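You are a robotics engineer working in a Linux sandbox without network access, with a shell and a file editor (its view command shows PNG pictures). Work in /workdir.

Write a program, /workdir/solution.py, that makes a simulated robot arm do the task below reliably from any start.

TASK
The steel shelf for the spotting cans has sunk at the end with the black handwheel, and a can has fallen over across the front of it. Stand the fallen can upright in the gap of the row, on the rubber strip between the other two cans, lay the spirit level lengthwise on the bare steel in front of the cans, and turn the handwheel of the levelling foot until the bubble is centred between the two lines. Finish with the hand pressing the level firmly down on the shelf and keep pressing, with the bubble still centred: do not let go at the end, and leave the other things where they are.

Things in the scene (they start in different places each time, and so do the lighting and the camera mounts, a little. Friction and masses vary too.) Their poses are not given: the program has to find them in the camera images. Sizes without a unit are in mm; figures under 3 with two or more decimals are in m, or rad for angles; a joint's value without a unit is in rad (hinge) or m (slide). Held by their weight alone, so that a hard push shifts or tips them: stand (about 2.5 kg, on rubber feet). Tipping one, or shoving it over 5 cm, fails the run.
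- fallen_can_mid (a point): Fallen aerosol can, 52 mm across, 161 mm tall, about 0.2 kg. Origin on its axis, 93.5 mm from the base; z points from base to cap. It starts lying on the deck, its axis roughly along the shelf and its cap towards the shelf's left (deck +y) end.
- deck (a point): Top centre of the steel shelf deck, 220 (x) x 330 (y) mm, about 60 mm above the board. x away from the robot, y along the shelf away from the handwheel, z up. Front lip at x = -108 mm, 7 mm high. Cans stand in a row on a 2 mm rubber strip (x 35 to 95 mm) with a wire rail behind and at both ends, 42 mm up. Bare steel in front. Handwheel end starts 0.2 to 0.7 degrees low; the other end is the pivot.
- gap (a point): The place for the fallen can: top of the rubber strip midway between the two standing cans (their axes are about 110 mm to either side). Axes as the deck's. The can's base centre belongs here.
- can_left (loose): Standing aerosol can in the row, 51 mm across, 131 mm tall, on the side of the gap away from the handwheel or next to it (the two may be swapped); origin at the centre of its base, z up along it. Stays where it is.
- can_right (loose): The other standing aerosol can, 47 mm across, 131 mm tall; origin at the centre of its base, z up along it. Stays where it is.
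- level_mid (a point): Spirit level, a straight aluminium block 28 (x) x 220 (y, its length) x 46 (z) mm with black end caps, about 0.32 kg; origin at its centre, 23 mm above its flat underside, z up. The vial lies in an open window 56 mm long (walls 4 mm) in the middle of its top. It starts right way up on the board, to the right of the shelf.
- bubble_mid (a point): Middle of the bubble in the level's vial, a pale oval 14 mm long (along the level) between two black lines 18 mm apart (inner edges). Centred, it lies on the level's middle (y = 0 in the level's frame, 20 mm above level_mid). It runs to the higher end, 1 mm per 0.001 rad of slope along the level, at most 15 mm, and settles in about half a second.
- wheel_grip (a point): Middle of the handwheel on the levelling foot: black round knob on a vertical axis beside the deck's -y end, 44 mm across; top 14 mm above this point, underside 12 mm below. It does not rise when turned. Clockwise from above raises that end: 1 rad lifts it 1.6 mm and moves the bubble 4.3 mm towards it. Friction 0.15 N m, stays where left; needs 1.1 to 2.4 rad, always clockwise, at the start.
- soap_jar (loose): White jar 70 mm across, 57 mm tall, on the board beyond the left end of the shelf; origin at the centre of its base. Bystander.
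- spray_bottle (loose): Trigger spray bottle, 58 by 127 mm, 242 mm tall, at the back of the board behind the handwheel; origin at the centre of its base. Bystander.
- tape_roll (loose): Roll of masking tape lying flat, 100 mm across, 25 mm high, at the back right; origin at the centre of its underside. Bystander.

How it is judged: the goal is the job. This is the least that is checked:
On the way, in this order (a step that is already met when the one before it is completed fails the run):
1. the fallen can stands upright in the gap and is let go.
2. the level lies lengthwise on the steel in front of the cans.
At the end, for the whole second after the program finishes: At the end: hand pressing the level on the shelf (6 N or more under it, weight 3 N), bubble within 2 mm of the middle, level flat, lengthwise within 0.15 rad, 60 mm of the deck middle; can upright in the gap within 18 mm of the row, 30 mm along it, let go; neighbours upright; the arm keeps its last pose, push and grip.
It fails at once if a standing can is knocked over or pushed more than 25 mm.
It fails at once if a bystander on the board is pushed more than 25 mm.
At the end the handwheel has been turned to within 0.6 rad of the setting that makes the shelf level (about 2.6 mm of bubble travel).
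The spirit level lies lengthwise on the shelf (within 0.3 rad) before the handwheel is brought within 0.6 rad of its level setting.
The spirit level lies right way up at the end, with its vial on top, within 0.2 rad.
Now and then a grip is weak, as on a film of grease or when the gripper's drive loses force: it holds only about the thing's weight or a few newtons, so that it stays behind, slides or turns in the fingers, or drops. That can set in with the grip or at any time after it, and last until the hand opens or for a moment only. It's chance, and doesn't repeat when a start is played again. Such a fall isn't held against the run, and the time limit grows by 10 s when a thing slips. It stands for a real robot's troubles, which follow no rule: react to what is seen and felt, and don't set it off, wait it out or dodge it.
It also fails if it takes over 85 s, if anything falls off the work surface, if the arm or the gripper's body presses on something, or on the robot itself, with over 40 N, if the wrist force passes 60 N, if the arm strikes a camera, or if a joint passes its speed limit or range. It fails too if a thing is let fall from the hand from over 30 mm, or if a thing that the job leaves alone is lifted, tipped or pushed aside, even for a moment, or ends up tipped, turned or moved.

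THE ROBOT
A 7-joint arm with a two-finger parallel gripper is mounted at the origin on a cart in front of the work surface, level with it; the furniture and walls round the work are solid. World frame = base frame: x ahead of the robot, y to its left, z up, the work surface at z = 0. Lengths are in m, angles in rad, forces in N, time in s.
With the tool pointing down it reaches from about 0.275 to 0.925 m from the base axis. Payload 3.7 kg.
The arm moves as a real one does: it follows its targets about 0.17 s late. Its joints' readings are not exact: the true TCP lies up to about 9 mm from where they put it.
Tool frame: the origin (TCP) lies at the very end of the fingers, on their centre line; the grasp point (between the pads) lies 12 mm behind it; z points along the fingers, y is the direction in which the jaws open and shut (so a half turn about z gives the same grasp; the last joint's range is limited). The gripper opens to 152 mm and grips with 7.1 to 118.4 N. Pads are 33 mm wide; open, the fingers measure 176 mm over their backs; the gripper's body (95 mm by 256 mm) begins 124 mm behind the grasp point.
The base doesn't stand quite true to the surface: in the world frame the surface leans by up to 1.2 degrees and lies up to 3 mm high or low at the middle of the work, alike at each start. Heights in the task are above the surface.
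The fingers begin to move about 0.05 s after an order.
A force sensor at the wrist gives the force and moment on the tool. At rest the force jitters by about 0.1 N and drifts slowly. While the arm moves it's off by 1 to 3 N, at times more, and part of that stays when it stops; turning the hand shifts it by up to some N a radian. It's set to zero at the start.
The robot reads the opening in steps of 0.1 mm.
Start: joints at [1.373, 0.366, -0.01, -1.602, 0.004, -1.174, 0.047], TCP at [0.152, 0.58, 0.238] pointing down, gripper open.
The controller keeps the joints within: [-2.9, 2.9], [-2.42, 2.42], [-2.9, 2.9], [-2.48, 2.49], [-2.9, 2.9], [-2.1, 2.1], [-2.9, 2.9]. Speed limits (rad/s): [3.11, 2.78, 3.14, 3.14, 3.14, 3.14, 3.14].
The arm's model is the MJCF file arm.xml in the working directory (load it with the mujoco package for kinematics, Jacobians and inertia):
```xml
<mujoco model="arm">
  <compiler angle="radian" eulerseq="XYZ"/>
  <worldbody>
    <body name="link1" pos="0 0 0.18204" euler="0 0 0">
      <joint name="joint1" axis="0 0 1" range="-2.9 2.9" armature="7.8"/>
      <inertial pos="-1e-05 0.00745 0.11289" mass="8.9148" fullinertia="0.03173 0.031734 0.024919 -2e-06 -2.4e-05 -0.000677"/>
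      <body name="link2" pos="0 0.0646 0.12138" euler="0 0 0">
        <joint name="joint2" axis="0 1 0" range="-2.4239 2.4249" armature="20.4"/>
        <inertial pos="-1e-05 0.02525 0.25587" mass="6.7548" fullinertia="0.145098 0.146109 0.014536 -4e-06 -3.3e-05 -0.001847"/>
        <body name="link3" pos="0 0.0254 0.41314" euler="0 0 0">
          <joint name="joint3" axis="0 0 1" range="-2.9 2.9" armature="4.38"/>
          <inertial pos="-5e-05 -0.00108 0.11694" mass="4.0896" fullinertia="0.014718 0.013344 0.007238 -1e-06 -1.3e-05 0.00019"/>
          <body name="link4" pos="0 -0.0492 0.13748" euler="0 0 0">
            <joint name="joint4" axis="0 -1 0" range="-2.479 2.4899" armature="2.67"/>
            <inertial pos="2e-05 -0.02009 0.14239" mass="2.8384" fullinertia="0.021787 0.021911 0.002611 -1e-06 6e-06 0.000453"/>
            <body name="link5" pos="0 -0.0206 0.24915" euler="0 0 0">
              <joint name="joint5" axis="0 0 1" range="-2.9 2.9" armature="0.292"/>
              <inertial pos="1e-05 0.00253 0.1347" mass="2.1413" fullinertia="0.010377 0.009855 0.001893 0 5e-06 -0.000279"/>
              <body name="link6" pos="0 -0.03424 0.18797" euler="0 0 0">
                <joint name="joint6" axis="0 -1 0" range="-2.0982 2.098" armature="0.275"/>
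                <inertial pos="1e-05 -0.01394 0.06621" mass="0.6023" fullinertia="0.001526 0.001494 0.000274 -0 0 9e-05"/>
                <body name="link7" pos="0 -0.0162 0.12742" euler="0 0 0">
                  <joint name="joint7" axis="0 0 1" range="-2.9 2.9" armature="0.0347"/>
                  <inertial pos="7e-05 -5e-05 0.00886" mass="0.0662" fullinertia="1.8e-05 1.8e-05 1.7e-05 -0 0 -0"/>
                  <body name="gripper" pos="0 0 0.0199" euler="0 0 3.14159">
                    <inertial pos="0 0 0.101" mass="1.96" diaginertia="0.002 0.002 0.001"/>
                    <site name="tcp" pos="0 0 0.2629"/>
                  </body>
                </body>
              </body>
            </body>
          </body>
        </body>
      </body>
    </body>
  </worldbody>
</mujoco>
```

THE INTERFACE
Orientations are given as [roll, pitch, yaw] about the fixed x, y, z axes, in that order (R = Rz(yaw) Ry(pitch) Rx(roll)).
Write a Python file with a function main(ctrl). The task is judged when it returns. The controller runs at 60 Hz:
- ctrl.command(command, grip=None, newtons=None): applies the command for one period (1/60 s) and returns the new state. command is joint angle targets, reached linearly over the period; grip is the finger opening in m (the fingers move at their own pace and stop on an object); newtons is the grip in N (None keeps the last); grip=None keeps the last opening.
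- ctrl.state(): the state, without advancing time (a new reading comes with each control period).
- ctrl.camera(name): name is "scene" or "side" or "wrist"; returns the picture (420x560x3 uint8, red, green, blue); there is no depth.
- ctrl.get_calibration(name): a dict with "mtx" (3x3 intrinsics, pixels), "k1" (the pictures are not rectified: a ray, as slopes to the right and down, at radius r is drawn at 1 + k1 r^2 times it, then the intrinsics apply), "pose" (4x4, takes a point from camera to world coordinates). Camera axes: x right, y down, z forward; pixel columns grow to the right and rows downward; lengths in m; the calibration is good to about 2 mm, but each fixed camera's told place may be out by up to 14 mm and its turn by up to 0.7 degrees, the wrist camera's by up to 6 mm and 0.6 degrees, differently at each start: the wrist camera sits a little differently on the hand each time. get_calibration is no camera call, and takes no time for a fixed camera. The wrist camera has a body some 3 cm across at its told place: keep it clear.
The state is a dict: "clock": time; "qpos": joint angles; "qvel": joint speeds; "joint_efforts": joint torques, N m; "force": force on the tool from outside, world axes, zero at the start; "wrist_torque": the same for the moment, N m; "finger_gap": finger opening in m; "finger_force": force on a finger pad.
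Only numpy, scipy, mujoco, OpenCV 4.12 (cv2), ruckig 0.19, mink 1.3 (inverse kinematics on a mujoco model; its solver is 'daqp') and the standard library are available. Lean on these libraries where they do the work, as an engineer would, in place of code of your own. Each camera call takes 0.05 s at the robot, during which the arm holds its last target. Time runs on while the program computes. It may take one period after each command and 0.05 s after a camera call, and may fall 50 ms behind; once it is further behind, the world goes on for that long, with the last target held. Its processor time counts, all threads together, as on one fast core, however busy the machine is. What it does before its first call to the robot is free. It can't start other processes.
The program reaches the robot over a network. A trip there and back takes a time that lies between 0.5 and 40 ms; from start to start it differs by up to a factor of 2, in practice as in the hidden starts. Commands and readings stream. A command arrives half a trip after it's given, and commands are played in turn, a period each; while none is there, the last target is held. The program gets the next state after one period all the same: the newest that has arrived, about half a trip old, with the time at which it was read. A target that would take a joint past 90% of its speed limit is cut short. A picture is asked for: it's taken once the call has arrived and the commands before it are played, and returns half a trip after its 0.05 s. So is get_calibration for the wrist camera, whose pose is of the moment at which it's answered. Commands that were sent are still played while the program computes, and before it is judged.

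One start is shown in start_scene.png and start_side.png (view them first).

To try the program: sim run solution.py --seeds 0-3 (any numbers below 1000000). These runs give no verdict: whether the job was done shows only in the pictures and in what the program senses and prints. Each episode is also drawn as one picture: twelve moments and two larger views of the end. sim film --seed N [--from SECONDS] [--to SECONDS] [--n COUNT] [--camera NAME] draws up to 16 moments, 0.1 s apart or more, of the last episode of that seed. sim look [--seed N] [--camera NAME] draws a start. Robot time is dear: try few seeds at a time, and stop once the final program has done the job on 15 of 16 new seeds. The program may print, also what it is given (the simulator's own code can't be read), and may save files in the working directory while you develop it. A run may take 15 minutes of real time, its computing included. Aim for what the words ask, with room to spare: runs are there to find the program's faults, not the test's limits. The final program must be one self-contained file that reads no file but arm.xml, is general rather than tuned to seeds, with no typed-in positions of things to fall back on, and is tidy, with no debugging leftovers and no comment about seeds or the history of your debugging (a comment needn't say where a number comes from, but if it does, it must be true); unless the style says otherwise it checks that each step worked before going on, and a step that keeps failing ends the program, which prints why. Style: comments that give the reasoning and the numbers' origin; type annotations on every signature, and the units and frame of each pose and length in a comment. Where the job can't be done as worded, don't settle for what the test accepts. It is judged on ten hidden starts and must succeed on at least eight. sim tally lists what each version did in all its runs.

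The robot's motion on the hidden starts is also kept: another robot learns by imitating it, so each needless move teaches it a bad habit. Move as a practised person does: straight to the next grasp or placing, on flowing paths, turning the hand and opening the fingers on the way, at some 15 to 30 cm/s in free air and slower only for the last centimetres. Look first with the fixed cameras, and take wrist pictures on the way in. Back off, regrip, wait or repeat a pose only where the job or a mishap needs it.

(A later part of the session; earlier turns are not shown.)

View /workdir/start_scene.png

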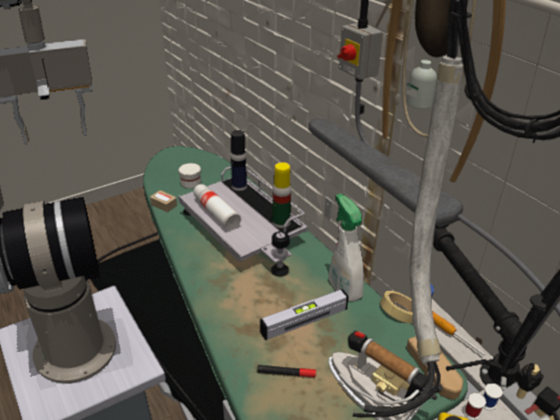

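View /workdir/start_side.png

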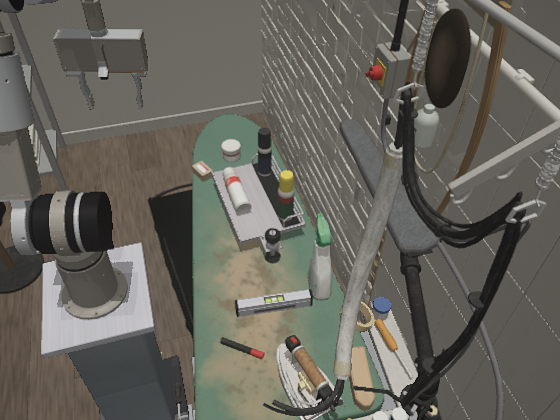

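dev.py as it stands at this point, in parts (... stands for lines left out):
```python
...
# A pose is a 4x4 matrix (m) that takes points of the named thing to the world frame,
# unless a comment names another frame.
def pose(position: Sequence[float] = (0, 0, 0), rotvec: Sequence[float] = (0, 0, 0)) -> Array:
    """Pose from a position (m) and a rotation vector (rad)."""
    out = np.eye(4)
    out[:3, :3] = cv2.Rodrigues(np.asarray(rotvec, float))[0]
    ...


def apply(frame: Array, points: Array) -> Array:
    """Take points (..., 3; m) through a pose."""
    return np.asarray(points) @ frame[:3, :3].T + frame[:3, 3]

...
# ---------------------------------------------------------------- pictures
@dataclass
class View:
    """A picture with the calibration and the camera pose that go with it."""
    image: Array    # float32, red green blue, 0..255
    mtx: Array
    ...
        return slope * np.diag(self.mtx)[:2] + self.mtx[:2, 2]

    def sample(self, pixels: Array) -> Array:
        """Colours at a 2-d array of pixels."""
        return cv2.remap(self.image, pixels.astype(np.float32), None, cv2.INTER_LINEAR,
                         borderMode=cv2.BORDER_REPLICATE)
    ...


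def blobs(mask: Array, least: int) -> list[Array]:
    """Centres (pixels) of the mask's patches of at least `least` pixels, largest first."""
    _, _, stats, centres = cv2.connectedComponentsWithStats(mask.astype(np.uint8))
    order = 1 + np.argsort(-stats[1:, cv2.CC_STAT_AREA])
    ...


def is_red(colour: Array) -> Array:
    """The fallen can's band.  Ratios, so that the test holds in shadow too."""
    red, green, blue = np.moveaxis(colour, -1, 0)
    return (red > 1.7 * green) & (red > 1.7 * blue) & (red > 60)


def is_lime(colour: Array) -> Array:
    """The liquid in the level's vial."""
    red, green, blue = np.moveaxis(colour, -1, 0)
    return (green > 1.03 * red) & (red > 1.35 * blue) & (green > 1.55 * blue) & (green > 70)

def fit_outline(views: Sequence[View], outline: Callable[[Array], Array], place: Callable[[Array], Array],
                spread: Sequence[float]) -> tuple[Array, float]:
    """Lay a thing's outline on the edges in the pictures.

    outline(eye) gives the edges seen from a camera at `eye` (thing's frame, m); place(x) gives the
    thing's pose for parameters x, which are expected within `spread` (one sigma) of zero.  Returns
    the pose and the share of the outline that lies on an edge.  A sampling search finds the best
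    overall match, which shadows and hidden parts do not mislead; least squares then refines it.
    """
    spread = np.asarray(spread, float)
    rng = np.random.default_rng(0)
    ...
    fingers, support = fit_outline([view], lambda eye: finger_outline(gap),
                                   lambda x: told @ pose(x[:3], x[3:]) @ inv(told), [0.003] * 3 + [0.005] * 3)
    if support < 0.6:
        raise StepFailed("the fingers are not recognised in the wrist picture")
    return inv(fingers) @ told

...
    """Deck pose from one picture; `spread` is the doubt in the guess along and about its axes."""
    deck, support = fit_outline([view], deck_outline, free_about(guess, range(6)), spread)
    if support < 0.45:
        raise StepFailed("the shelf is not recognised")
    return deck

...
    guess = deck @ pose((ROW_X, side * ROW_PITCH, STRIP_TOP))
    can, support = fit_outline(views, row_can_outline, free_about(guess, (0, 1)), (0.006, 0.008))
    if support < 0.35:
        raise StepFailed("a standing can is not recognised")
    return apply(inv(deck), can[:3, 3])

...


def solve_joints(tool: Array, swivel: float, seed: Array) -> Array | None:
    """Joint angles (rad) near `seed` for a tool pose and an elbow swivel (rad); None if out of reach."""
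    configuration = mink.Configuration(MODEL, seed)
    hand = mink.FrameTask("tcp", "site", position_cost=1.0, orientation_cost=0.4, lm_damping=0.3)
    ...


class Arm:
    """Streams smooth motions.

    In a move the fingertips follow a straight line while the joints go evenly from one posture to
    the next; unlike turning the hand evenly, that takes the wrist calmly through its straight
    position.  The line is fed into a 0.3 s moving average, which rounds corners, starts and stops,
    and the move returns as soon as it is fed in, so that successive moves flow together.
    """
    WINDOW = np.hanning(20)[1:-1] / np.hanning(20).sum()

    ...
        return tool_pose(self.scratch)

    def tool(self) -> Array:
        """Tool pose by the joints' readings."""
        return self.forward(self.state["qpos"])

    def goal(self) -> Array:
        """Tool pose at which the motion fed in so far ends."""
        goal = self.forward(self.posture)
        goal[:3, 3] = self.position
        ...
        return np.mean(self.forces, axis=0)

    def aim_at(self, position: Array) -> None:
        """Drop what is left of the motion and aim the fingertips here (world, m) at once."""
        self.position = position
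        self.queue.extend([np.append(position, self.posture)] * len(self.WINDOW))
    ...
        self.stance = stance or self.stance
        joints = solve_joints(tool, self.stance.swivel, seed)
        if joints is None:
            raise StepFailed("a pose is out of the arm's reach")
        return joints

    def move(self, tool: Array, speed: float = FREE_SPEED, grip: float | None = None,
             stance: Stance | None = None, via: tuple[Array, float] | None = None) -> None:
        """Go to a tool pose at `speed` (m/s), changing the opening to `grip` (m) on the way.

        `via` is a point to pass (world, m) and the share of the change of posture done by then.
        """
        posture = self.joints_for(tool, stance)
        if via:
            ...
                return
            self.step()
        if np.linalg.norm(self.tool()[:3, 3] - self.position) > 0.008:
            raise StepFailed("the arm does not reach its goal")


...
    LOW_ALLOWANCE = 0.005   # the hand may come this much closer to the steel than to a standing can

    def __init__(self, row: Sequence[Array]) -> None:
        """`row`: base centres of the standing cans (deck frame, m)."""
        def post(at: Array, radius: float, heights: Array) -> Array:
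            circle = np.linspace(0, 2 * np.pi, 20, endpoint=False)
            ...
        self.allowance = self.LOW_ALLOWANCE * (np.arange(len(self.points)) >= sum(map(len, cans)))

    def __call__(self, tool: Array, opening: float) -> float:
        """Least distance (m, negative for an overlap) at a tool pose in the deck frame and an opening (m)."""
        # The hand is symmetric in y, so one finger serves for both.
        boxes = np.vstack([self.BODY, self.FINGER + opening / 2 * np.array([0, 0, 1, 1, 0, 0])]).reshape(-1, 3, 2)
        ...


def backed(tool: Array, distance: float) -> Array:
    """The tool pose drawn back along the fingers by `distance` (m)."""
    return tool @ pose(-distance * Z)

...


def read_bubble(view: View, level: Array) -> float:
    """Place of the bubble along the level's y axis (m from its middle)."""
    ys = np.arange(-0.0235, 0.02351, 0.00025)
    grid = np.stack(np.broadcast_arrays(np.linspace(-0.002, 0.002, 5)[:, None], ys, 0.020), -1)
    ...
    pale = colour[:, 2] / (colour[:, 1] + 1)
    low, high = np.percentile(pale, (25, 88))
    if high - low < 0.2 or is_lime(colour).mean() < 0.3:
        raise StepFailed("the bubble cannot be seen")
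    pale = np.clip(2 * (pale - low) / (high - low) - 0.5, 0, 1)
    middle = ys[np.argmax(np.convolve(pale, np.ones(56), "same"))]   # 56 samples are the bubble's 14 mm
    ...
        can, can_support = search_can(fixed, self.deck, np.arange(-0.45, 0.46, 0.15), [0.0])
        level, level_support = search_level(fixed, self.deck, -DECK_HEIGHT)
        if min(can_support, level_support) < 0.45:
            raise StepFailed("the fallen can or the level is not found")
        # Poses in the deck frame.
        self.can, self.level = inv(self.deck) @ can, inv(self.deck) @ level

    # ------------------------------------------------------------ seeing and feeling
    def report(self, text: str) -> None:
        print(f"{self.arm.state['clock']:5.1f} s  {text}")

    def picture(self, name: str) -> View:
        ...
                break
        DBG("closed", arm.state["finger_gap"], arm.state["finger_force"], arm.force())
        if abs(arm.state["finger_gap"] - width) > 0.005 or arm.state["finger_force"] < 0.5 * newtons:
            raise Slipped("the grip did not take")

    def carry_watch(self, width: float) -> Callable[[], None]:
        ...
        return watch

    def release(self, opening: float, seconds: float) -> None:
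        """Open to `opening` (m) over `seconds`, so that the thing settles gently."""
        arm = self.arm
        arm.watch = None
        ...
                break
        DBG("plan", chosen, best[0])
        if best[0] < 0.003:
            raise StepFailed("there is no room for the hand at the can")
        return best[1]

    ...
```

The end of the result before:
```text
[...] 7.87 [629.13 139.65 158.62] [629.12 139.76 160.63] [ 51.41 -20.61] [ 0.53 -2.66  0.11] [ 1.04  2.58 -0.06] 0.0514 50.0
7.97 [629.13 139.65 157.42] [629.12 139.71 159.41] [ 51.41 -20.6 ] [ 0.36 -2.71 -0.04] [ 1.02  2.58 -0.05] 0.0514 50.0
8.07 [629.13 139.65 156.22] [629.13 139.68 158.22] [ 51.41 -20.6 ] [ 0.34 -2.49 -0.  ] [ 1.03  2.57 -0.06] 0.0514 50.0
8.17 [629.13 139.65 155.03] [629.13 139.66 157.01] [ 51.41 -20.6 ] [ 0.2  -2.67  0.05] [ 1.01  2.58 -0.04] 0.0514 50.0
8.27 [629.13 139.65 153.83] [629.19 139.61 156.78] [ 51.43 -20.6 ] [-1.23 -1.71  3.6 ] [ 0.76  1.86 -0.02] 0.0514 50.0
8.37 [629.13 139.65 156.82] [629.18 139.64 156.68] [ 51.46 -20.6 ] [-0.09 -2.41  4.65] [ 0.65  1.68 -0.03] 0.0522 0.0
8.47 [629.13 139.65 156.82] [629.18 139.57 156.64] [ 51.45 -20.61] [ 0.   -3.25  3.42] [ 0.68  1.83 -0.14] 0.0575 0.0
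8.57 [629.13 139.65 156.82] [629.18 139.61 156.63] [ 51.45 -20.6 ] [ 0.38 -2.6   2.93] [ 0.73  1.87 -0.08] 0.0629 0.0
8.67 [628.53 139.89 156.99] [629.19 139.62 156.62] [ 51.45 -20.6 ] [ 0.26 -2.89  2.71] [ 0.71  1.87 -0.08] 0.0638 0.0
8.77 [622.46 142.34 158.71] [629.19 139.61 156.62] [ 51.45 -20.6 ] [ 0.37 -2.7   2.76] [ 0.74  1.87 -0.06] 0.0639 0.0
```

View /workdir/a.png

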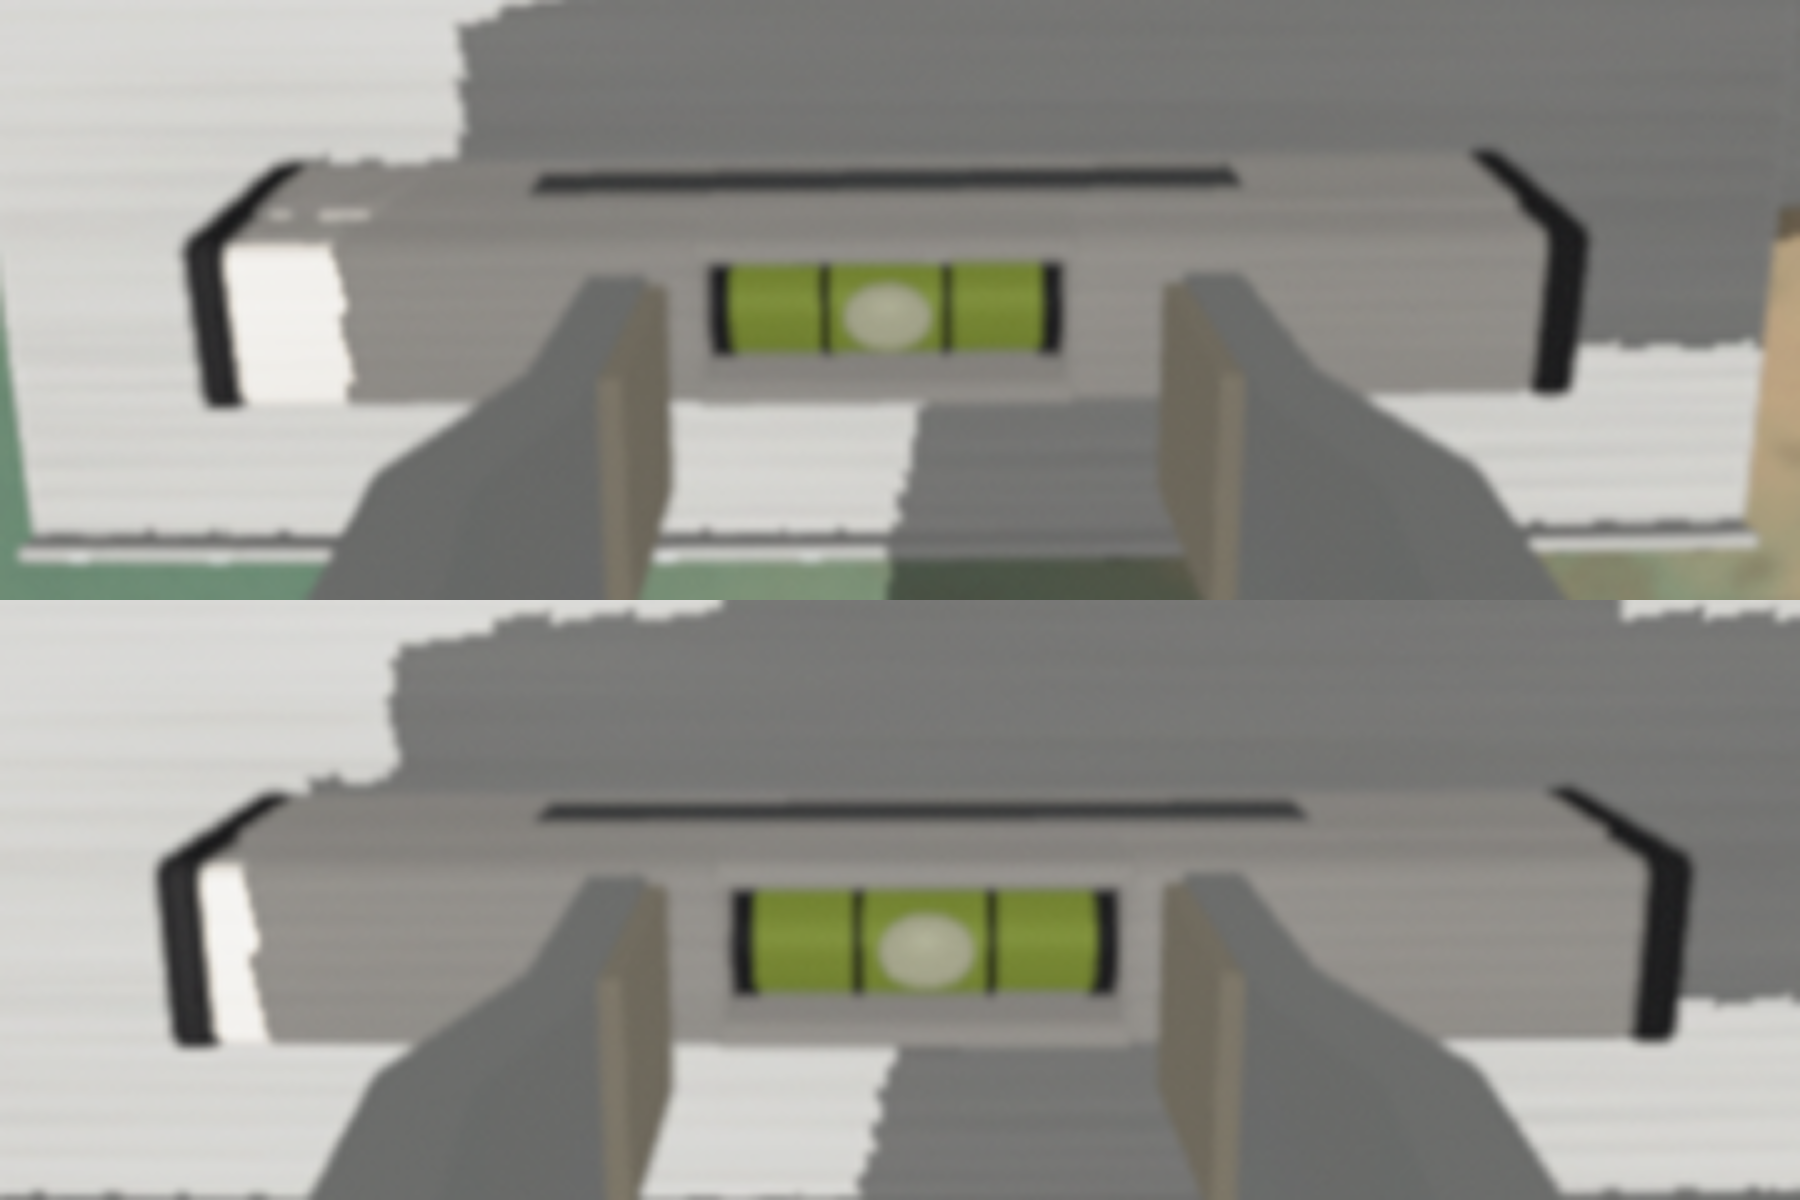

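```bash
cd /workdir; cat > src.py <<'E'
"""Stand the fallen can in its row, level the shelf with a spirit level, and hold the level down.

The fixed cameras find things roughly; one wrist picture on the way in to each grasp or placing
refines that.  Every measurement is a fit of the thing's known outline to the edges in a picture.

Lengths are in m, angles in rad, forces in N.  A pose is a 4x4 matrix that takes points from the
named thing's frame (as on the task sheet) to the world frame, unless a comment names another frame.
"""
from __future__ import annotations

from collections import deque
from dataclasses import dataclass, replace
from typing import Any, Callable, Sequence

import cv2
import mink
import mujoco
import numpy as np
from scipy.spatial.transform import Rotation

Array = np.ndarray
X, Y, Z = np.eye(3)
cv2.setNumThreads(1)

# ---------------------------------------------------------------- sizes of things (m)
# From the task sheet.
DECK_HALF_X, DECK_HALF_Y, DECK_HEIGHT, LIP_HEIGHT = 0.110, 0.165, 0.060, 0.007
STRIP_FRONT, STRIP_BACK, STRIP_TOP = 0.035, 0.095, 0.002   # deck frame
ROW_X, ROW_PITCH = 0.065, 0.110                            # deck frame
CAN_RADIUS, CAN_MID = 0.026, 0.0935
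LEVEL_HALF = np.array([0.014, 0.110, 0.023])
KNOB_RADIUS = 0.022
BUBBLE_PER_RAD = 0.0043
# Measured in wrist pictures.  The cans are taller than the sheet says: with its cap the fallen one
# is twice CAN_MID long.
CAN_BAND = (0.017, 0.046)   # its red band, along its axis from its origin
CAP_RADIUS = 0.022
ROW_CAN_HEIGHT = 0.181
KNOB_TOP = np.array([-0.0215, -0.215, 0.060])   # deck frame; it is part of the shelf

# Boxes (x0, x1, y0, y1, z0, z1) in the tool frame, measured in pictures of the hand: the body, its
# guide rails, a bracket and the camera; then a finger from tip to carriage, y from the pad's face.
BODY_BOXES = np.array([(-0.033, 0.033, -0.128, 0.128, -0.27, -0.158), (-0.028, 0.028, -0.126, 0.126, -0.158, -0.149),
                       (-0.065, -0.033, -0.015, 0.015, -0.19, -0.140), (0.055, 0.096, -0.021, 0.021, -0.263, -0.221)])
FINGER_BOXES = np.array([(-0.0165, 0.0165, 0, 0.012, -0.046, 0), (-0.0165, 0.0165, 0, 0.017, -0.062, -0.046),
                         (-0.0165, 0.0165, 0, 0.022, -0.136, -0.062), (-0.028, 0.028, 0, 0.045, -0.149, -0.136)])


class StepFailed(Exception):
    """The job cannot go on; the message says why."""


class Mishap(Exception):
    """Something slipped or was in the way; the step is worth another try."""


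# ---------------------------------------------------------------- poses
def pose(position: Sequence[float] = (0, 0, 0), rotvec: Sequence[float] = (0, 0, 0)) -> Array:
    """Pose from a position (m) and a rotation vector (rad)."""
    out = np.eye(4)
    out[:3, :3] = cv2.Rodrigues(np.asarray(rotvec, float))[0]
    out[:3, 3] = position
    return out


def inv(frame: Array) -> Array:
    return np.linalg.inv(frame)


def apply(frame: Array, points: Sequence) -> Array:
    """Take points (..., 3; m) through a pose."""
    return np.asarray(points) @ frame[:3, :3].T + frame[:3, 3]


def shifted(frame: Array, offset: Array) -> Array:
    """The pose moved by an offset (m) along the axes of the frame it is given in."""
    return pose(offset) @ frame


def backed(tool: Array, distance: float) -> Array:
    """The tool pose drawn back along the fingers by `distance` (m)."""
    return tool @ pose(-distance * Z)


def hand_down(yaw: float) -> Array:
    """Tool pointing down, with its x axis (the camera's side) turned `yaw` (rad) from the x axis."""
    return pose(rotvec=yaw * Z) @ pose(rotvec=np.pi * X)


def tilt(frame: Array) -> float:
    """Angle (rad) between a pose's z axis and that of the frame it is given in."""
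    return float(np.arccos(np.clip(frame[2, 2], -1, 1)))


def unit(vectors: Array) -> Array:
    return vectors / np.maximum(np.linalg.norm(vectors, axis=-1, keepdims=True), 1e-12)


def corners(boxes: Array) -> Array:
    """The eight corners (m) of each box (x0, x1, y0, y1, z0, z1)."""
    return np.array([[(x, y, z) for x in box[:2] for y in box[2:4] for z in box[4:]] for box in boxes])


def finger_boxes(opening: float) -> Array:
    """The boxes of the +y finger (tool frame, m) at an opening (m)."""
    return FINGER_BOXES + opening / 2 * np.array([0, 0, 1, 1, 0, 0])


# ---------------------------------------------------------------- pictures
@dataclass
class View:
    """A picture with the calibration and the camera pose that go with it."""
    image: Array    # float32; red, green, blue; 0..255
    mtx: Array
    k1: float
    pose: Array
    hidden: Array | None = None   # pixels that show the hand itself

    def project(self, points: Array) -> Array:
        """Pixels of points (m) given in the same frame as the camera's pose."""
        local = (points - self.pose[:3, 3]) @ self.pose[:3, :3]
        slope = local[..., :2] / np.maximum(local[..., 2:], 1e-3)
        # The radius is capped so that rays far outside the picture cannot fold back into it.
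        slope = slope * (1 + self.k1 * np.minimum((slope ** 2).sum(-1, keepdims=True), 1.5))
        return slope * np.diag(self.mtx)[:2] + self.mtx[:2, 2]

    def sample(self, pixels: Array) -> Array:
        """Colours at a 2-d array of pixels."""
        return cv2.remap(self.image, pixels.astype(np.float32), None, cv2.INTER_LINEAR,
                         borderMode=cv2.BORDER_REPLICATE)

    def shows(self, pixels: Array) -> Array:
        """Which of the pixels lie in the picture and clear of the hand."""
        inside = np.clip(pixels, 3, np.array(self.image.shape[1::-1]) - 4)
        shown = (inside == pixels).all(-1)
        if self.hidden is not None:
            shown &= self.hidden[inside[..., 1].astype(int), inside[..., 0].astype(int)] == 0
        return shown

    def on_plane(self, pixel: Array, height: float) -> Array:
        """The point (m) at which a pixel's ray meets the plane z = height."""
        slope = cv2.undistortPoints(np.array([[pixel]], float), self.mtx, np.array([self.k1, 0, 0, 0]))
        ray = self.pose[:3, :3] @ np.append(slope.ravel(), 1)
        return self.pose[:3, 3] + ray * (height - self.pose[2, 3]) / ray[2]

    def within(self, frame: Array) -> View:
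        """The same view with the camera's pose given in `frame`."""
        return replace(self, pose=inv(frame) @ self.pose)


def hand_mask(view: View, opening: float) -> Array:
    """Pixels of a wrist view (tool frame) that the hand covers at an opening (m)."""
    mask = np.zeros(view.image.shape[:2], np.uint8)
    mask[int(view.project(np.array([BODY_BOXES[0, 1], 0, BODY_BOXES[0, 5]]))[1]) - 4:] = 1
    for side in (-1, 1):
        for box in corners(finger_boxes(opening)) * [1, side, 1]:
            cv2.fillConvexPoly(mask, cv2.convexHull(view.project(box).astype(np.int32)), 1)
    return cv2.dilate(mask, np.ones((3, 3)))


def blobs(mask: Array, least: int) -> list[Array]:
    """Centres (pixels) of the mask's patches of at least `least` pixels, largest first."""
    _, _, stats, centres = cv2.connectedComponentsWithStats(mask.astype(np.uint8))
    order = 1 + np.argsort(-stats[1:, cv2.CC_STAT_AREA])
    return [centres[i] for i in order if stats[i, cv2.CC_STAT_AREA] >= least]


def is_red(colour: Array) -> Array:
    """The fallen can's band.  Ratios, so that the test holds in shadow too."""
    red, green, blue = np.moveaxis(colour, -1, 0)
    return (red > 1.7 * green) & (red > 1.7 * blue) & (red > 50)


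def is_lime(colour: Array) -> Array:
    """The liquid in the level's vial."""
    red, green, blue = np.moveaxis(colour, -1, 0)
    return (green > 0.97 * red) & (red > 1.35 * blue) & (green > 1.6 * blue) & (green > 60)


# ---------------------------------------------------------------- outline fitting
# An outline is an (n, 10) array: a point on an edge (m), the edge's direction and a direction to its
# inner side, all in the thing's frame, and +1 / -1 / 0 for an inner side that is brighter / darker / either.
Outline = Callable[[Array], Array]   # from the camera's place in the thing's frame (m) to the edges it sees


def edge(start: Sequence[float], end: Sequence[float], inward: Array, count: int, bright: int = 0) -> Array:
    """Outline of `count` points on a straight edge (m)."""
    start, end = np.asarray(start, float), np.asarray(end, float)
    points = start + np.outer((np.arange(count) + 0.5) / count, end - start)
    return np.hstack([points, np.tile([*unit(end - start), *inward, bright], (count, 1))])


def ring(radius: float, height: float, angles: Array, inward: Array | None = None, bright: int = 0) -> Array:
    """Outline on a circle about z (m, rad); its inner side is the centre unless a direction is given."""
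    out = np.column_stack([np.cos(angles), np.sin(angles), 0 * angles])
    along = np.column_stack([-out[:, 1], out[:, 0], 0 * angles])
    inner = -out if inward is None else np.tile(inward, (len(out), 1))
    return np.column_stack([radius * out + height * Z, along, inner, np.full(len(out), bright)])


def flanks(eye: Array, radius: float, low: float, high: float, count: int) -> Array:
    """Outline of the two sides of a cylinder about z, as seen from `eye` (cylinder's frame, m)."""
    bearing = np.arctan2(eye[1], eye[0])
    spread = np.arccos(radius / max(np.hypot(eye[0], eye[1]), radius))
    outs = [np.array([np.cos(a), np.sin(a), 0]) for a in (bearing - spread, bearing + spread)]
    return np.vstack([edge(radius * o + low * Z, radius * o + high * Z, -o, count) for o in outs])


def fit_outline(views: Sequence[View], outline: Outline, place: Callable[[Array], Array],
                spread: Sequence[float]) -> tuple[Array, float]:
    """Lay a thing's outline on the edges in the pictures.

    place(x) gives the thing's pose for parameters x (m, rad), which are expected within `spread`
    (one sigma) of zero.  Returns the pose and its support: the share of the visible outline that
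    lies on an edge.  Two rounds of sampling find the best overall match, which shadows and covered
    parts hardly mislead; least squares then refines it.
    """
    spread = np.asarray(spread, float)
    rng = np.random.default_rng(0)
    x = np.zeros(len(spread))   # in sigmas
    for search in (1.0, 0.15, 0.0):
        frame = place(x * spread)
        nudged = [place((x + 0.01 * axis) * spread) for axis in np.eye(len(x))]
        seen = [edge_normals(view, outline, frame, nudged) for view in views]
        gain = np.vstack([s[3] for s in seen]) / 0.01   # pixels across the edge per sigma
        if len(gain) < 12:
            return frame, 0.0
        reach = int(np.clip(2.5 * search * np.linalg.norm(gain, axis=1).max(), 3, 45))
        offsets = np.arange(-reach, reach + 0.25, 0.5)
        strength = np.vstack([edge_strength(view, *s[:3], offsets) for view, s in zip(views, seen)])
        if search:
            x = x + sampled_match(strength, gain, x, search, rng)
    step, support = refined_match(strength, offsets, gain, x)
    return place((x + step) * spread), support


def edge_normals(view: View, outline: Outline, frame: Array,
                 nudged: Sequence[Array]) -> tuple[Array, Array, Array, Array]:
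    """For the visible points of an outline at the pose `frame`: their pixels, inward normals and
    polarity, and how far (pixels) each of the `nudged` poses moves them along the normals."""
    edges = outline(apply(inv(frame), view.pose[:3, 3]))
    points = edges[:, :3]
    pixels = view.project(apply(frame, points))
    along = unit(view.project(apply(frame, points + 1e-4 * edges[:, 3:6])) - pixels)
    inward = view.project(apply(frame, points + 1e-4 * edges[:, 6:9])) - pixels
    normals = unit(inward - along * (inward * along).sum(1, keepdims=True))
    moved = np.column_stack([((view.project(apply(n, points)) - pixels) * normals).sum(1) for n in nudged])
    shown = view.shows(pixels)
    return pixels[shown], normals[shown], edges[shown, 9], moved[shown]


def edge_strength(view: View, pixels: Array, normals: Array, bright: Array, offsets: Array) -> Array:
    """How much like an edge (0..1) the picture is at each offset (pixels, half a pixel apart) along each normal."""
    if not len(pixels):
        return np.zeros((0, len(offsets)), np.float32)
    wider = np.concatenate([offsets[0] - [1.0, 0.5], offsets, offsets[-1] + [0.5, 1.0]])
    colours = view.sample(pixels[:, None] + wider[:, None] * normals[:, None])
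    change = colours[:, 4:] - colours[:, :-4]
    shade = unit(colours[:, 4:] + colours[:, :-4])
    light = (change * shade).sum(-1)
    # A shadow changes only the brightness, so a change of hue counts three times as much.
    hue = 3 * np.linalg.norm(change - light[..., None] * shade, axis=-1)
    light = np.where(light * bright[:, None] < 0, 0, light)
    contrast = np.hypot(light, hue) / (colours.mean((1, 2))[:, None] + 30)
    return (contrast / (contrast + 0.15)).astype(np.float32)


def sampled_match(strength: Array, gain: Array, x: Array, search: float, rng: np.random.Generator) -> Array:
    """Cross-entropy search for the parameter step (sigmas) that gathers the most edge strength."""
    count, width = strength.shape
    starts = np.arange(count) * width
    mean, cov = np.zeros(len(x)), np.eye(len(x)) * search ** 2
    for _ in range(8):
        steps = rng.multivariate_normal(mean, cov, 300)
        shifts = 2 * steps @ gain.T   # in half pixels, as the strength is sampled
        blur = max(0.25 * shifts.std(0).mean(), 0.5)
        smooth = cv2.GaussianBlur(strength, (2 * int(2.5 * blur) + 1, 1), blur).ravel()
        columns = np.clip(shifts + width / 2, 0, width - 1).astype(int)
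        score = smooth[starts + columns].sum(1) - 0.5 * ((x + steps) ** 2).sum(1)
        best = steps[np.argsort(-score)[:25]]
        mean = best.mean(0)
        cov = 0.85 * np.cov(best.T) + 0.15 * cov
    return mean


def refined_match(strength: Array, offsets: Array, gain: Array, x: Array) -> tuple[Array, float]:
    """Robust least-squares step (sigmas) on to the nearest edges, and the support that results."""
    peak = 1 + np.argmax(strength[:, 1:-1] * np.exp(-(offsets[1:-1] / 3) ** 2), axis=1)
    before, top, after = (strength[np.arange(len(gain)), peak + k] for k in (-1, 0, 1))
    found = offsets[peak] + 0.25 * np.clip((before - after) / np.minimum(before - 2 * top + after, -1e-6), -1, 1)
    step = np.zeros(len(x))
    for _ in range(6):
        # Cauchy weights for an error of half a pixel; the identity term is the prior on the parameters.
        weight = 4 * top ** 2 / (1 + ((found - gain @ step) / 0.5) ** 2)
        step = np.linalg.solve(gain.T * weight @ gain + np.eye(len(x)), gain.T @ (weight * found) - x)
    return step, float(np.mean((np.abs(found - gain @ step) < 1.2) & (top > 0.25)))


def free_about(frame: Array, axes: Sequence[int]) -> Callable[[Array], Array]:
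    """Parameters that move a pose along (0..2; m) and turn it about (3..5; rad) its own axes."""
    def place(x: Array) -> Array:
        twist = np.zeros(6)
        twist[list(axes)] = x
        return frame @ pose(twist[:3], twist[3:])
    return place


def in_jaws(held: Array) -> Callable[[Array], Array]:
    """Parameters for what the pads let a held thing (tool frame) do: slide along them (m) and turn (rad)."""
    return lambda x: pose((x[0], 0, x[1]), x[2] * Y) @ held


def best_fit(views: Sequence[View], outline: Outline, guesses: Sequence[Array],
             freedom: Callable[[Array], Callable[[Array], Array]], spread: Sequence[float]) -> tuple[Array, float]:
    """Fit from the three guessed poses that lie on the most edge; returns the best pose and its support."""
    def promise(guess: Array) -> float:
        offsets = np.arange(-3, 3.25, 0.5)
        return sum(edge_strength(view, *edge_normals(view, outline, guess, [guess])[:3], offsets).max(1).sum()
                   for view in views)

    fits = [fit_outline(views, outline, freedom(guess), spread) for guess in sorted(guesses, key=promise)[-3:]]
    return max(fits, key=lambda fit: fit[1], default=(np.eye(4), 0.0))


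# ---------------------------------------------------------------- the things' outlines
# Sizes here that are not on the task sheet were measured in the pictures.
def finger_outline(opening: float) -> Array:
    """Tool frame: the rubber of both pads at an opening (m), and the edge of the gripper's body."""
    half, near, far, thick = 0.0153, -0.046, -0.0025, 0.0033
    parts = [edge((0.033, -0.055, -0.160), (0.033, 0.055, -0.160), -X, 16)]
    for side in (-1, 1):
        face, back = side * opening / 2, side * (opening / 2 + thick)
        parts += [edge((-half, face, far), (half, face, far), -Z, 10),
                  edge((-half, face, near), (-half, face, far), X, 10),
                  edge((half, back, near), (half, back, far), -X, 10),
                  edge((-half, back, near), (half, back, near), -side * Y, 10, 1),
                  edge((-half, face, near), (half, face, near), side * Y, 10, 1)]
    return np.vstack(parts)


def deck_outline(eye: Array) -> Array:
    """Deck frame: the bare steel, less the handwheel's bracket, and the strip between the cans."""
    x, y = DECK_HALF_X, DECK_HALF_Y
    return np.vstack([edge((STRIP_FRONT, -0.15, 0.001), (STRIP_FRONT, 0.15, 0.001), -X, 36, 1),
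                      edge((STRIP_BACK, -0.07, STRIP_TOP), (STRIP_BACK, 0.07, STRIP_TOP), X, 8, 1),
                      edge((-x, -y, LIP_HEIGHT), (-x, y, LIP_HEIGHT), X, 30),
                      edge((-0.1, y, 0), (0.03, y, 0), -Y, 24, 1),
                      edge((-0.1, -y, 0), (-0.05, -y, 0), Y, 14, 1),
                      edge((0.006, -y, 0), (0.03, -y, 0), Y, 8, 1)])


def can_outline(eye: Array) -> Array:
    """Frame of the fallen can: its sides, its cap, its two ends and both edges of the red band."""
    near = np.arctan2(eye[1], eye[0]) + np.linspace(-1.1, 1.1, 10)
    radius = CAN_RADIUS - 0.0003
    # Of an end that faces the camera, it is the far rim that stands against the background.
    ends = [ring(size, end * CAN_MID, near + np.pi * (end * eye[2] > CAN_MID), -end * Z)
            for size, end in ((radius - 0.001, -1), (CAP_RADIUS - 0.002, 1))]
    return np.vstack([flanks(eye, radius, -0.085, CAN_BAND[0], 14), flanks(eye, radius, *CAN_BAND, 10),
                      flanks(eye, CAP_RADIUS, 0.070, 0.09, 4), *ends,
                      ring(radius, CAN_BAND[0], near, Z, -1), ring(radius, CAN_BAND[1], near, -Z, -1)])


def row_can_outline(eye: Array) -> Array:
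    """Frame of a standing can: the far rim and sides of its cap, and the sides of its body."""
    far = np.arctan2(eye[1], eye[0]) + np.pi + np.linspace(-1.3, 1.3, 10)
    return np.vstack([ring(0.019, ROW_CAN_HEIGHT, far), flanks(eye, 0.020, 0.135, 0.175, 8),
                      flanks(eye, 0.0245, 0.05, 0.115, 8)])


def level_outline(eye: Array) -> Array:
    """Frame of the level: its bright top between the black caps, and the liquid in the vial."""
    x, _, z = LEVEL_HALF
    # The vial is sunk in the window: its sides are taken where the rays to them cross the top.
    parallax = eye[0] * 0.0085 / (eye[2] - z + 0.0085)
    parts = []
    for side in (-1, 1):
        vial = np.clip(side * 0.0077 + parallax, -0.010, 0.010)
        parts += [edge((side * x, -0.1, z), (side * x, 0.1, z), -side * X, 20, 1),
                  edge((-0.012, side * 0.105, z), (0.012, side * 0.105, z), -side * Y, 8, 1),
                  edge((vial, -0.023, z), (vial, 0.023, z), -side * X, 14),
                  edge((-0.004, side * 0.0243, 0.0215), (0.004, side * 0.0243, 0.0215), -side * Y, 6, 1)]
    return np.vstack(parts)


def knob_outline(eye: Array) -> Array:
    """Frame of the knob's top: the bright screw head in its middle."""
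    return ring(0.010, 0, np.linspace(0, 2 * np.pi, 28, endpoint=False), bright=1)


# ---------------------------------------------------------------- finding the things
SUPPORT = 0.45   # least share of an outline on edges for a thing to count as seen


def correct_mount(view: View, opening: float) -> Array:
    """True pose of the wrist camera in the tool frame, from a view with the told one."""
    told = view.pose
    fingers, support = fit_outline([view], lambda eye: finger_outline(opening),
                                   lambda x: told @ pose(x[:3], x[3:]) @ inv(told), [0.003] * 3 + [0.005] * 3)
    if support < SUPPORT:
        raise StepFailed("the fingers are not recognised in the wrist picture")
    return inv(fingers) @ told


def search_deck(view: View) -> Array:
    """Rough pose of the deck: a pale grey rectangle in darker or coloured surroundings, anywhere in reach."""
    cell = 0.005
    xs, ys = np.arange(0.15, 0.9, cell), np.arange(-0.6, 0.7, cell)
    grid = np.stack(np.broadcast_arrays(xs[None], ys[:, None], DECK_HEIGHT), -1)
    plan = view.sample(view.project(grid))
    light = plan.mean(-1)
    steel = np.clip(light / np.percentile(light, 95), 0, 0.8) - 1.5 * np.ptp(plan, axis=-1) / (light + 20)
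    u, v = np.meshgrid(*[np.arange(-0.2, 0.2 + cell / 2, cell)] * 2)
    best = (-np.inf, np.eye(4))
    for yaw in np.arange(-0.6, 0.61, 0.075):
        x, y = u * np.cos(yaw) + v * np.sin(yaw), np.abs(v * np.cos(yaw) - u * np.sin(yaw))
        bare = (x > -DECK_HALF_X) & (x < STRIP_FRONT) & (y < DECK_HALF_Y)
        around = (x > -DECK_HALF_X - 0.025) & (x < STRIP_BACK) & (y < DECK_HALF_Y + 0.025) & ~bare
        template = (bare / bare.sum() - around / around.sum()).astype(np.float32)
        _, score, _, (col, row) = cv2.minMaxLoc(cv2.matchTemplate(steel.astype(np.float32), template, cv2.TM_CCORR))
        if score > best[0]:
            best = (score, pose(grid[row + len(u) // 2, col + len(u) // 2], yaw * Z))
    return best[1]


def fit_deck(view: View, guess: Array, spread: Sequence[float]) -> Array:
    """Deck pose from one picture; `spread` is the doubt in the guess along (m) and about (rad) its axes."""
    deck, support = fit_outline([view], deck_outline, free_about(guess, range(6)), spread)
    DBG("deck", deck[:3, 3], Rotation.from_matrix(deck[:3, :3]).as_rotvec(), support)
    if support < SUPPORT:
        raise StepFailed("the shelf is not recognised")
    return deck


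def fit_row_can(views: Sequence[View], side: int) -> Array:
    """Base centre (m) of the standing can on one side (+1, -1) of the gap; all in the deck frame."""
    guess = pose((ROW_X, side * ROW_PITCH, STRIP_TOP))
    can, support = fit_outline(views, row_can_outline, free_about(guess, (0, 1)), (0.006, 0.008))
    if support < SUPPORT:
        raise StepFailed("a standing can is not recognised")
    return can[:3, 3]


def looks_like_can(view: View, can: Array) -> bool:
    """Whether the picture shows a red band and a white body at this pose; other things are red too."""
    eye = apply(inv(can), view.pose[:3, 3])
    heights = np.concatenate([np.mean(CAN_BAND) + np.linspace(-0.008, 0.008, 5), np.linspace(-0.06, 0.005, 9)])
    across = np.array([-0.5, 0, 0.5]) + np.arctan2(eye[1], eye[0])
    pixels = view.project(apply(can, [ring(CAN_RADIUS, height, across)[:, :3] for height in heights]))
    colours, shown = view.sample(pixels), view.shows(pixels)
    white = (np.ptp(colours, axis=-1) < 0.3 * colours.max(-1)) & (colours.max(-1) > 60)
    return is_red(colours[:5]).mean() > 0.3 and white[5:][shown[5:]].sum() > 0.7 * shown[5:].sum()


def resting_places(view: View, pixel: Array, height: float) -> list[Array]:
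    """Points (m) of deck or board under something seen at `pixel`, `height` (m) above them; deck frame."""
    places = []
    for floor in (0.0, -DECK_HEIGHT):
        place = view.on_plane(pixel, floor + height) - height * Z
        on_deck = abs(place[0]) < DECK_HALF_X and abs(place[1]) < DECK_HALF_Y
        if on_deck == (floor == 0) and np.hypot(place[0], place[1]) < 0.55:
            places.append(place)
    return places


def lying_can(centre: Array, yaw: float) -> Array:
    """Pose of a can at `centre` (m) with its x axis down and its cap turned `yaw` (rad) from +y."""
    return pose(centre, yaw * Z) @ pose(rotvec=-np.pi / 2 * X) @ pose(rotvec=np.pi / 2 * Z)


def search_lying_can(views: Sequence[View], yaws: Sequence[float]) -> tuple[Array, float]:
    """Pose and support of the can lying at about one of the `yaws` (rad); all in the deck frame."""
    # The visible part of the band is about half a radius above the can's axis.
    guesses = [lying_can(place + CAN_RADIUS * Z, yaw) @ pose(-np.mean(CAN_BAND) * Z)
               for pixel in blobs(is_red(views[0].image), 30)[:8]
               for place in resting_places(views[0], pixel, 1.6 * CAN_RADIUS) for yaw in yaws]
    guesses = [guess for guess in guesses if looks_like_can(views[0], guess)]
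    return best_fit(views, can_outline, guesses, lambda can: free_about(can, (1, 2, 3)), (0.006, 0.006, 0.12))


def search_standing_can(views: Sequence[View]) -> tuple[Array, float]:
    """Pose and support of the fallen can if it has come to stand on its base; all in the deck frame."""
    # The visible part of the band is nearer to the camera than the can's axis is.
    guesses = [pose(place + 0.02 * unit((place - views[0].pose[:3, 3]) * [1, 1, 0]) + CAN_MID * Z)
               for pixel in blobs(is_red(views[0].image), 30)[:8]
               for place in resting_places(views[0], pixel, CAN_MID + np.mean(CAN_BAND))]
    guesses = [guess for guess in guesses if looks_like_can(views[0], guess)]
    return best_fit(views, can_outline, guesses, lambda can: free_about(can, (0, 1)), (0.006, 0.006))


def search_level(views: Sequence[View]) -> tuple[Array, float]:
    """Pose and support of the level, right way up on the deck or the board; all in the deck frame."""
    # The bubble and the lines cut the liquid into pieces, which the dilation joins again.
    size = int(0.02 * views[0].mtx[0, 0] / views[0].pose[2, 3])
    lime = cv2.dilate(is_lime(views[0].image).astype(np.uint8), np.ones((size, size)))
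    guesses = [pose(place + LEVEL_HALF[2] * Z, yaw * Z) for pixel in blobs(lime, 2 * size ** 2)[:3]
               for place in resting_places(views[0], pixel, 0.041) for yaw in np.arange(0, np.pi, 0.12)]
    guesses = [guess for guess in guesses if looks_like_level(views[0], guess)]
    return best_fit(views, level_outline, guesses, lambda level: free_about(level, (0, 1, 5)), (0.004, 0.008, 0.06))


def vial_colours(view: View, level: Array, ys: Array) -> Array:
    """Colours along the vial at the bubble's height, at `ys` (level's frame, m)."""
    grid = np.stack(np.broadcast_arrays(np.linspace(-0.002, 0.002, 5)[:, None], ys, 0.020), -1)
    return view.sample(view.project(apply(level, grid))).mean(0)


def looks_like_level(view: View, level: Array) -> bool:
    """Whether the picture shows the vial's liquid, with no yellow or green beyond it, at this pose."""
    return (is_lime(vial_colours(view, level, np.linspace(-0.022, 0.022, 23))).mean() > 0.25
            and not is_lime(vial_colours(view, level, np.array([-0.07, -0.05, 0.05, 0.07]))).any())


def read_bubble(view: View, level: Array) -> float:
    """Place of the bubble along the level's y axis (m from its middle)."""
    ys = np.arange(-0.0235, 0.02351, 0.00025)
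    colours = vial_colours(view, level, ys)
    # The liquid has little blue and the bubble much; the ratio to green does not care about shadows.
    pale = colours[:, 2] / (colours[:, 1] + 1)
    low, high = np.percentile(pale, (25, 88))
    if high - low < 0.15:
        raise StepFailed("the bubble cannot be seen")
    pale = np.clip(2 * (pale - low) / (high - low) - 0.5, 0, 1)
    middle = ys[np.argmax(np.convolve(pale, np.ones(56), "same"))]   # 56 samples are the bubble's 14 mm
    # The bubble's ends are found from both sides, so that a black line across it does not matter.
    inside = ys[(pale > 0.5) & (np.abs(ys - middle) < 0.0082)]
    return float(inside[0] + inside[-1]) / 2


# ---------------------------------------------------------------- room for the hand
class Clearance:
    """Distance between the hand and the shelf with its standing cans."""
    STEEL_ALLOWANCE = 0.005   # m; the hand may come this much closer to the shelf than to a can

    def __init__(self, row: Sequence[Array]) -> None:
        """`row`: base centres of the standing cans (deck frame, m)."""
        def post(at: Array, radius: float, heights: Array) -> Array:
            circle = np.linspace(0, 2 * np.pi, 20, endpoint=False)
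            return np.vstack([ring(radius, height, circle)[:, :3] for height in heights]) + at * [1, 1, 0]

        cans = [post(can, 0.0255, np.linspace(0.02, 0.133, 10)) for can in row]
        cans += [post(can, 0.021, np.linspace(0.145, STRIP_TOP + ROW_CAN_HEIGHT, 4)) for can in row]
        rail = [(0.033, -0.16, 0.047), (0.1, -0.16, 0.047), (0.1, 0.16, 0.047), (0.033, 0.16, 0.047)]
        steel = [np.linspace(a, b, 30) for a, b in zip(rail, rail[1:])]
        steel += [np.linspace((x, -DECK_HALF_Y, LIP_HEIGHT), (x, DECK_HALF_Y, LIP_HEIGHT), 40) for x in (-0.11, -0.106)]
        steel += [post(KNOB_TOP, KNOB_RADIUS, np.linspace(0, KNOB_TOP[2], 4))]
        self.points = np.vstack(cans + steel)   # deck frame, m
        self.allowance = self.STEEL_ALLOWANCE * (np.arange(len(self.points)) >= sum(map(len, cans)))

    def __call__(self, tool: Array, opening: float) -> float:
        """Least distance (m, negative for an overlap) at a tool pose in the deck frame and an opening (m)."""
        # The hand is symmetric in y, so one finger serves for both.
        boxes = np.vstack([BODY_BOXES, finger_boxes(opening)])
        points = apply(inv(tool), self.points)
        points[:, 1] = np.abs(points[:, 1])
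        low, high = boxes[:, None, 0::2], boxes[:, None, 1::2]
        beyond = np.maximum(low - points, points - high)
        apart = np.linalg.norm(np.maximum(beyond, 0), axis=-1) + np.minimum(beyond.max(-1), 0)
        tips = corners(boxes).reshape(-1, 3)
        tips = apply(tool, np.vstack([tips, tips * [1, -1, 1]]))
        over_deck = (np.abs(tips[:, :2]) < (DECK_HALF_X, DECK_HALF_Y)).all(1)
        heights = tips[:, 2] + DECK_HEIGHT * ~over_deck
        return float(min((apart + self.allowance).min(), heights.min() + self.STEEL_ALLOWANCE))


# ---------------------------------------------------------------- the arm
PERIOD = 1 / 60        # s
FREE_SPEED = 0.26      # m/s
NEAR_SPEED = 0.14      # m/s, for the last centimetres
JOINT_SPEED = 1.4      # rad/s, half the slowest joint's limit
BUMP_FORCE = 28.0      # N; well over the sensor's errors and under the 40 N allowed
MODEL = mujoco.MjModel.from_xml_path("arm.xml")
RANGES = mink.ConfigurationLimit(MODEL, min_distance_from_limits=0.03)


@dataclass(frozen=True)
class Stance:
    """A way of holding the arm: the elbow's swivel, and the joints from which the solver starts (rad)."""
    swivel: float
    joints: tuple[float, ...]


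# A chain hangs from the ceiling to 0.79 m above the surface, 0.2 m to the left of the base (seen with
# the wrist camera), just where an upright elbow would pass.  So the elbow is kept out to the left.
UNDER_CHAIN = Stance(1.2, (1.0, 1.0, -1.6, -1.65, 1.0, -1.6, -1.2))
# Further to the right less swivel will do, which leaves the last joint more of its range.
PAST_CHAIN = Stance(0.95, (0.5, 0.8, -1.4, -1.65, 0.75, -1.45, -1.0))
# With the hand nearly level the elbow sinks beside the cart, so that the wrist never comes straight.
HAND_LEVEL = Stance(2.05, (1.55, 2.15, -1.75, -2.0, 1.6, -0.6, 0.4))


class ElbowTask(mink.Task):
    """Holds the elbow at an angle (rad, from upright towards the left) about the line from shoulder to wrist."""

    def __init__(self, target: float) -> None:
        super().__init__(cost=np.array([0.05]))
        self.target = target

    @staticmethod
    def swivel(data: mujoco.MjData) -> tuple[float, Array]:
        """The angle (rad), and its gradient (rad/m) with respect to the elbow's place in the world."""
        shoulder = data.body("link2").xpos[2] * Z
        elbow, axis = data.body("link4").xpos - shoulder, unit(data.body("link6").xpos - shoulder)
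        left, up = unit(np.array([-axis[1], axis[0], 0])), unit(Z - axis[2] * axis)
        a, b = elbow @ left, elbow @ up
        return float(np.arctan2(a, b)), (b * left - a * up) / (a * a + b * b)

    def compute_error(self, configuration: mink.Configuration) -> Array:
        return np.array([self.swivel(configuration.data)[0] - self.target])

    def compute_jacobian(self, configuration: mink.Configuration) -> Array:
        jacobian = np.zeros((3, MODEL.nv))
        mujoco.mj_jacBody(MODEL, configuration.data, jacobian, None, MODEL.body("link4").id)
        return (self.swivel(configuration.data)[1] @ jacobian)[None]


def solve_joints(tool: Array, swivel: float, seed: Array) -> Array | None:
    """Joint angles (rad) near `seed` for a tool pose and an elbow swivel (rad); None if out of reach."""
    configuration = mink.Configuration(MODEL, seed)
    hand = mink.FrameTask("tcp", "site", position_cost=1.0, orientation_cost=0.4, lm_damping=0.3)
    hand.set_target(mink.SE3.from_matrix(tool))
    tasks = [hand, ElbowTask(swivel)]
    for _ in range(40):
        step = mink.solve_ik(configuration, tasks, 1.0, "daqp", damping=1e-6, limits=[RANGES])
        configuration.integrate_inplace(step / max(1.0, np.abs(step).max() / 0.4), 1.0)
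        if np.abs(step).max() < 1e-3:
            break
    error = np.abs(hand.compute_error(configuration))
    return configuration.q if error[:3].max() < 0.003 and error[3:].max() < 0.02 else None


def elbow_can_fold(tool: Array) -> bool:
    """Whether the wrist is far enough from the shoulder at a tool pose.

    By arm.xml the wrist is 0.410 m behind the TCP, the shoulder 0.303 m up, and the two are 0.34 m
    apart at the elbow's limit.
    """
    return bool(np.linalg.norm(backed(tool, 0.410)[:3, 3] - 0.303 * Z) > 0.37)


class Arm:
    """Streams smooth motions.

    In a move the fingertips follow a straight line while the joints go evenly from one posture to
    the next, which keeps the wrist calm in large turns.  The line is fed into a 0.3 s moving
    average that rounds corners, starts and stops, and a move returns as soon as it is fed in, so
    that successive moves flow together.
    """
    WINDOW = np.hanning(20)[1:-1] / np.hanning(20).sum()

    def __init__(self, ctrl: Any) -> None:
        self.ctrl = ctrl
        self.state = ctrl.state()
        self.scratch = mink.Configuration(MODEL)
        self.sent = mink.Configuration(MODEL, np.array(self.state["qpos"]))
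        self.hand_task = mink.FrameTask("tcp", "site", position_cost=3.0, orientation_cost=0.3)
        self.posture_task = mink.PostureTask(MODEL, cost=0.05)
        self.limits = [RANGES, mink.VelocityLimit(MODEL, {MODEL.joint(i).name: 2.2 for i in range(MODEL.nv)})]
        # What is being fed in: the fingertips' place (world, m) and the posture (rad).
        self.position, self.posture = self.tool()[:3, 3], self.sent.q
        self.queue = deque([np.append(self.position, self.posture)] * len(self.WINDOW), maxlen=len(self.WINDOW))
        self.stance = UNDER_CHAIN
        self.grip, self.newtons = float(self.state["finger_gap"]), 40.0   # m, N
        self.holding: float | None = None   # width (m) of the thing being carried
        self.forces = deque([self.state["force"]], maxlen=3)

    def forward(self, joints: Array) -> Array:
        """Tool pose for joint angles (rad)."""
        self.scratch.update(np.asarray(joints))
        return self.scratch.get_transform_frame_to_world("tcp", "site").as_matrix()

    def tool(self) -> Array:
        """Tool pose by the joints' readings."""
        return self.forward(self.state["qpos"])

    def goal(self) -> Array:
        """Tool pose at which the motion fed in so far ends."""
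        goal = self.forward(self.posture)
        goal[:3, 3] = self.position
        return goal

    def force(self) -> Array:
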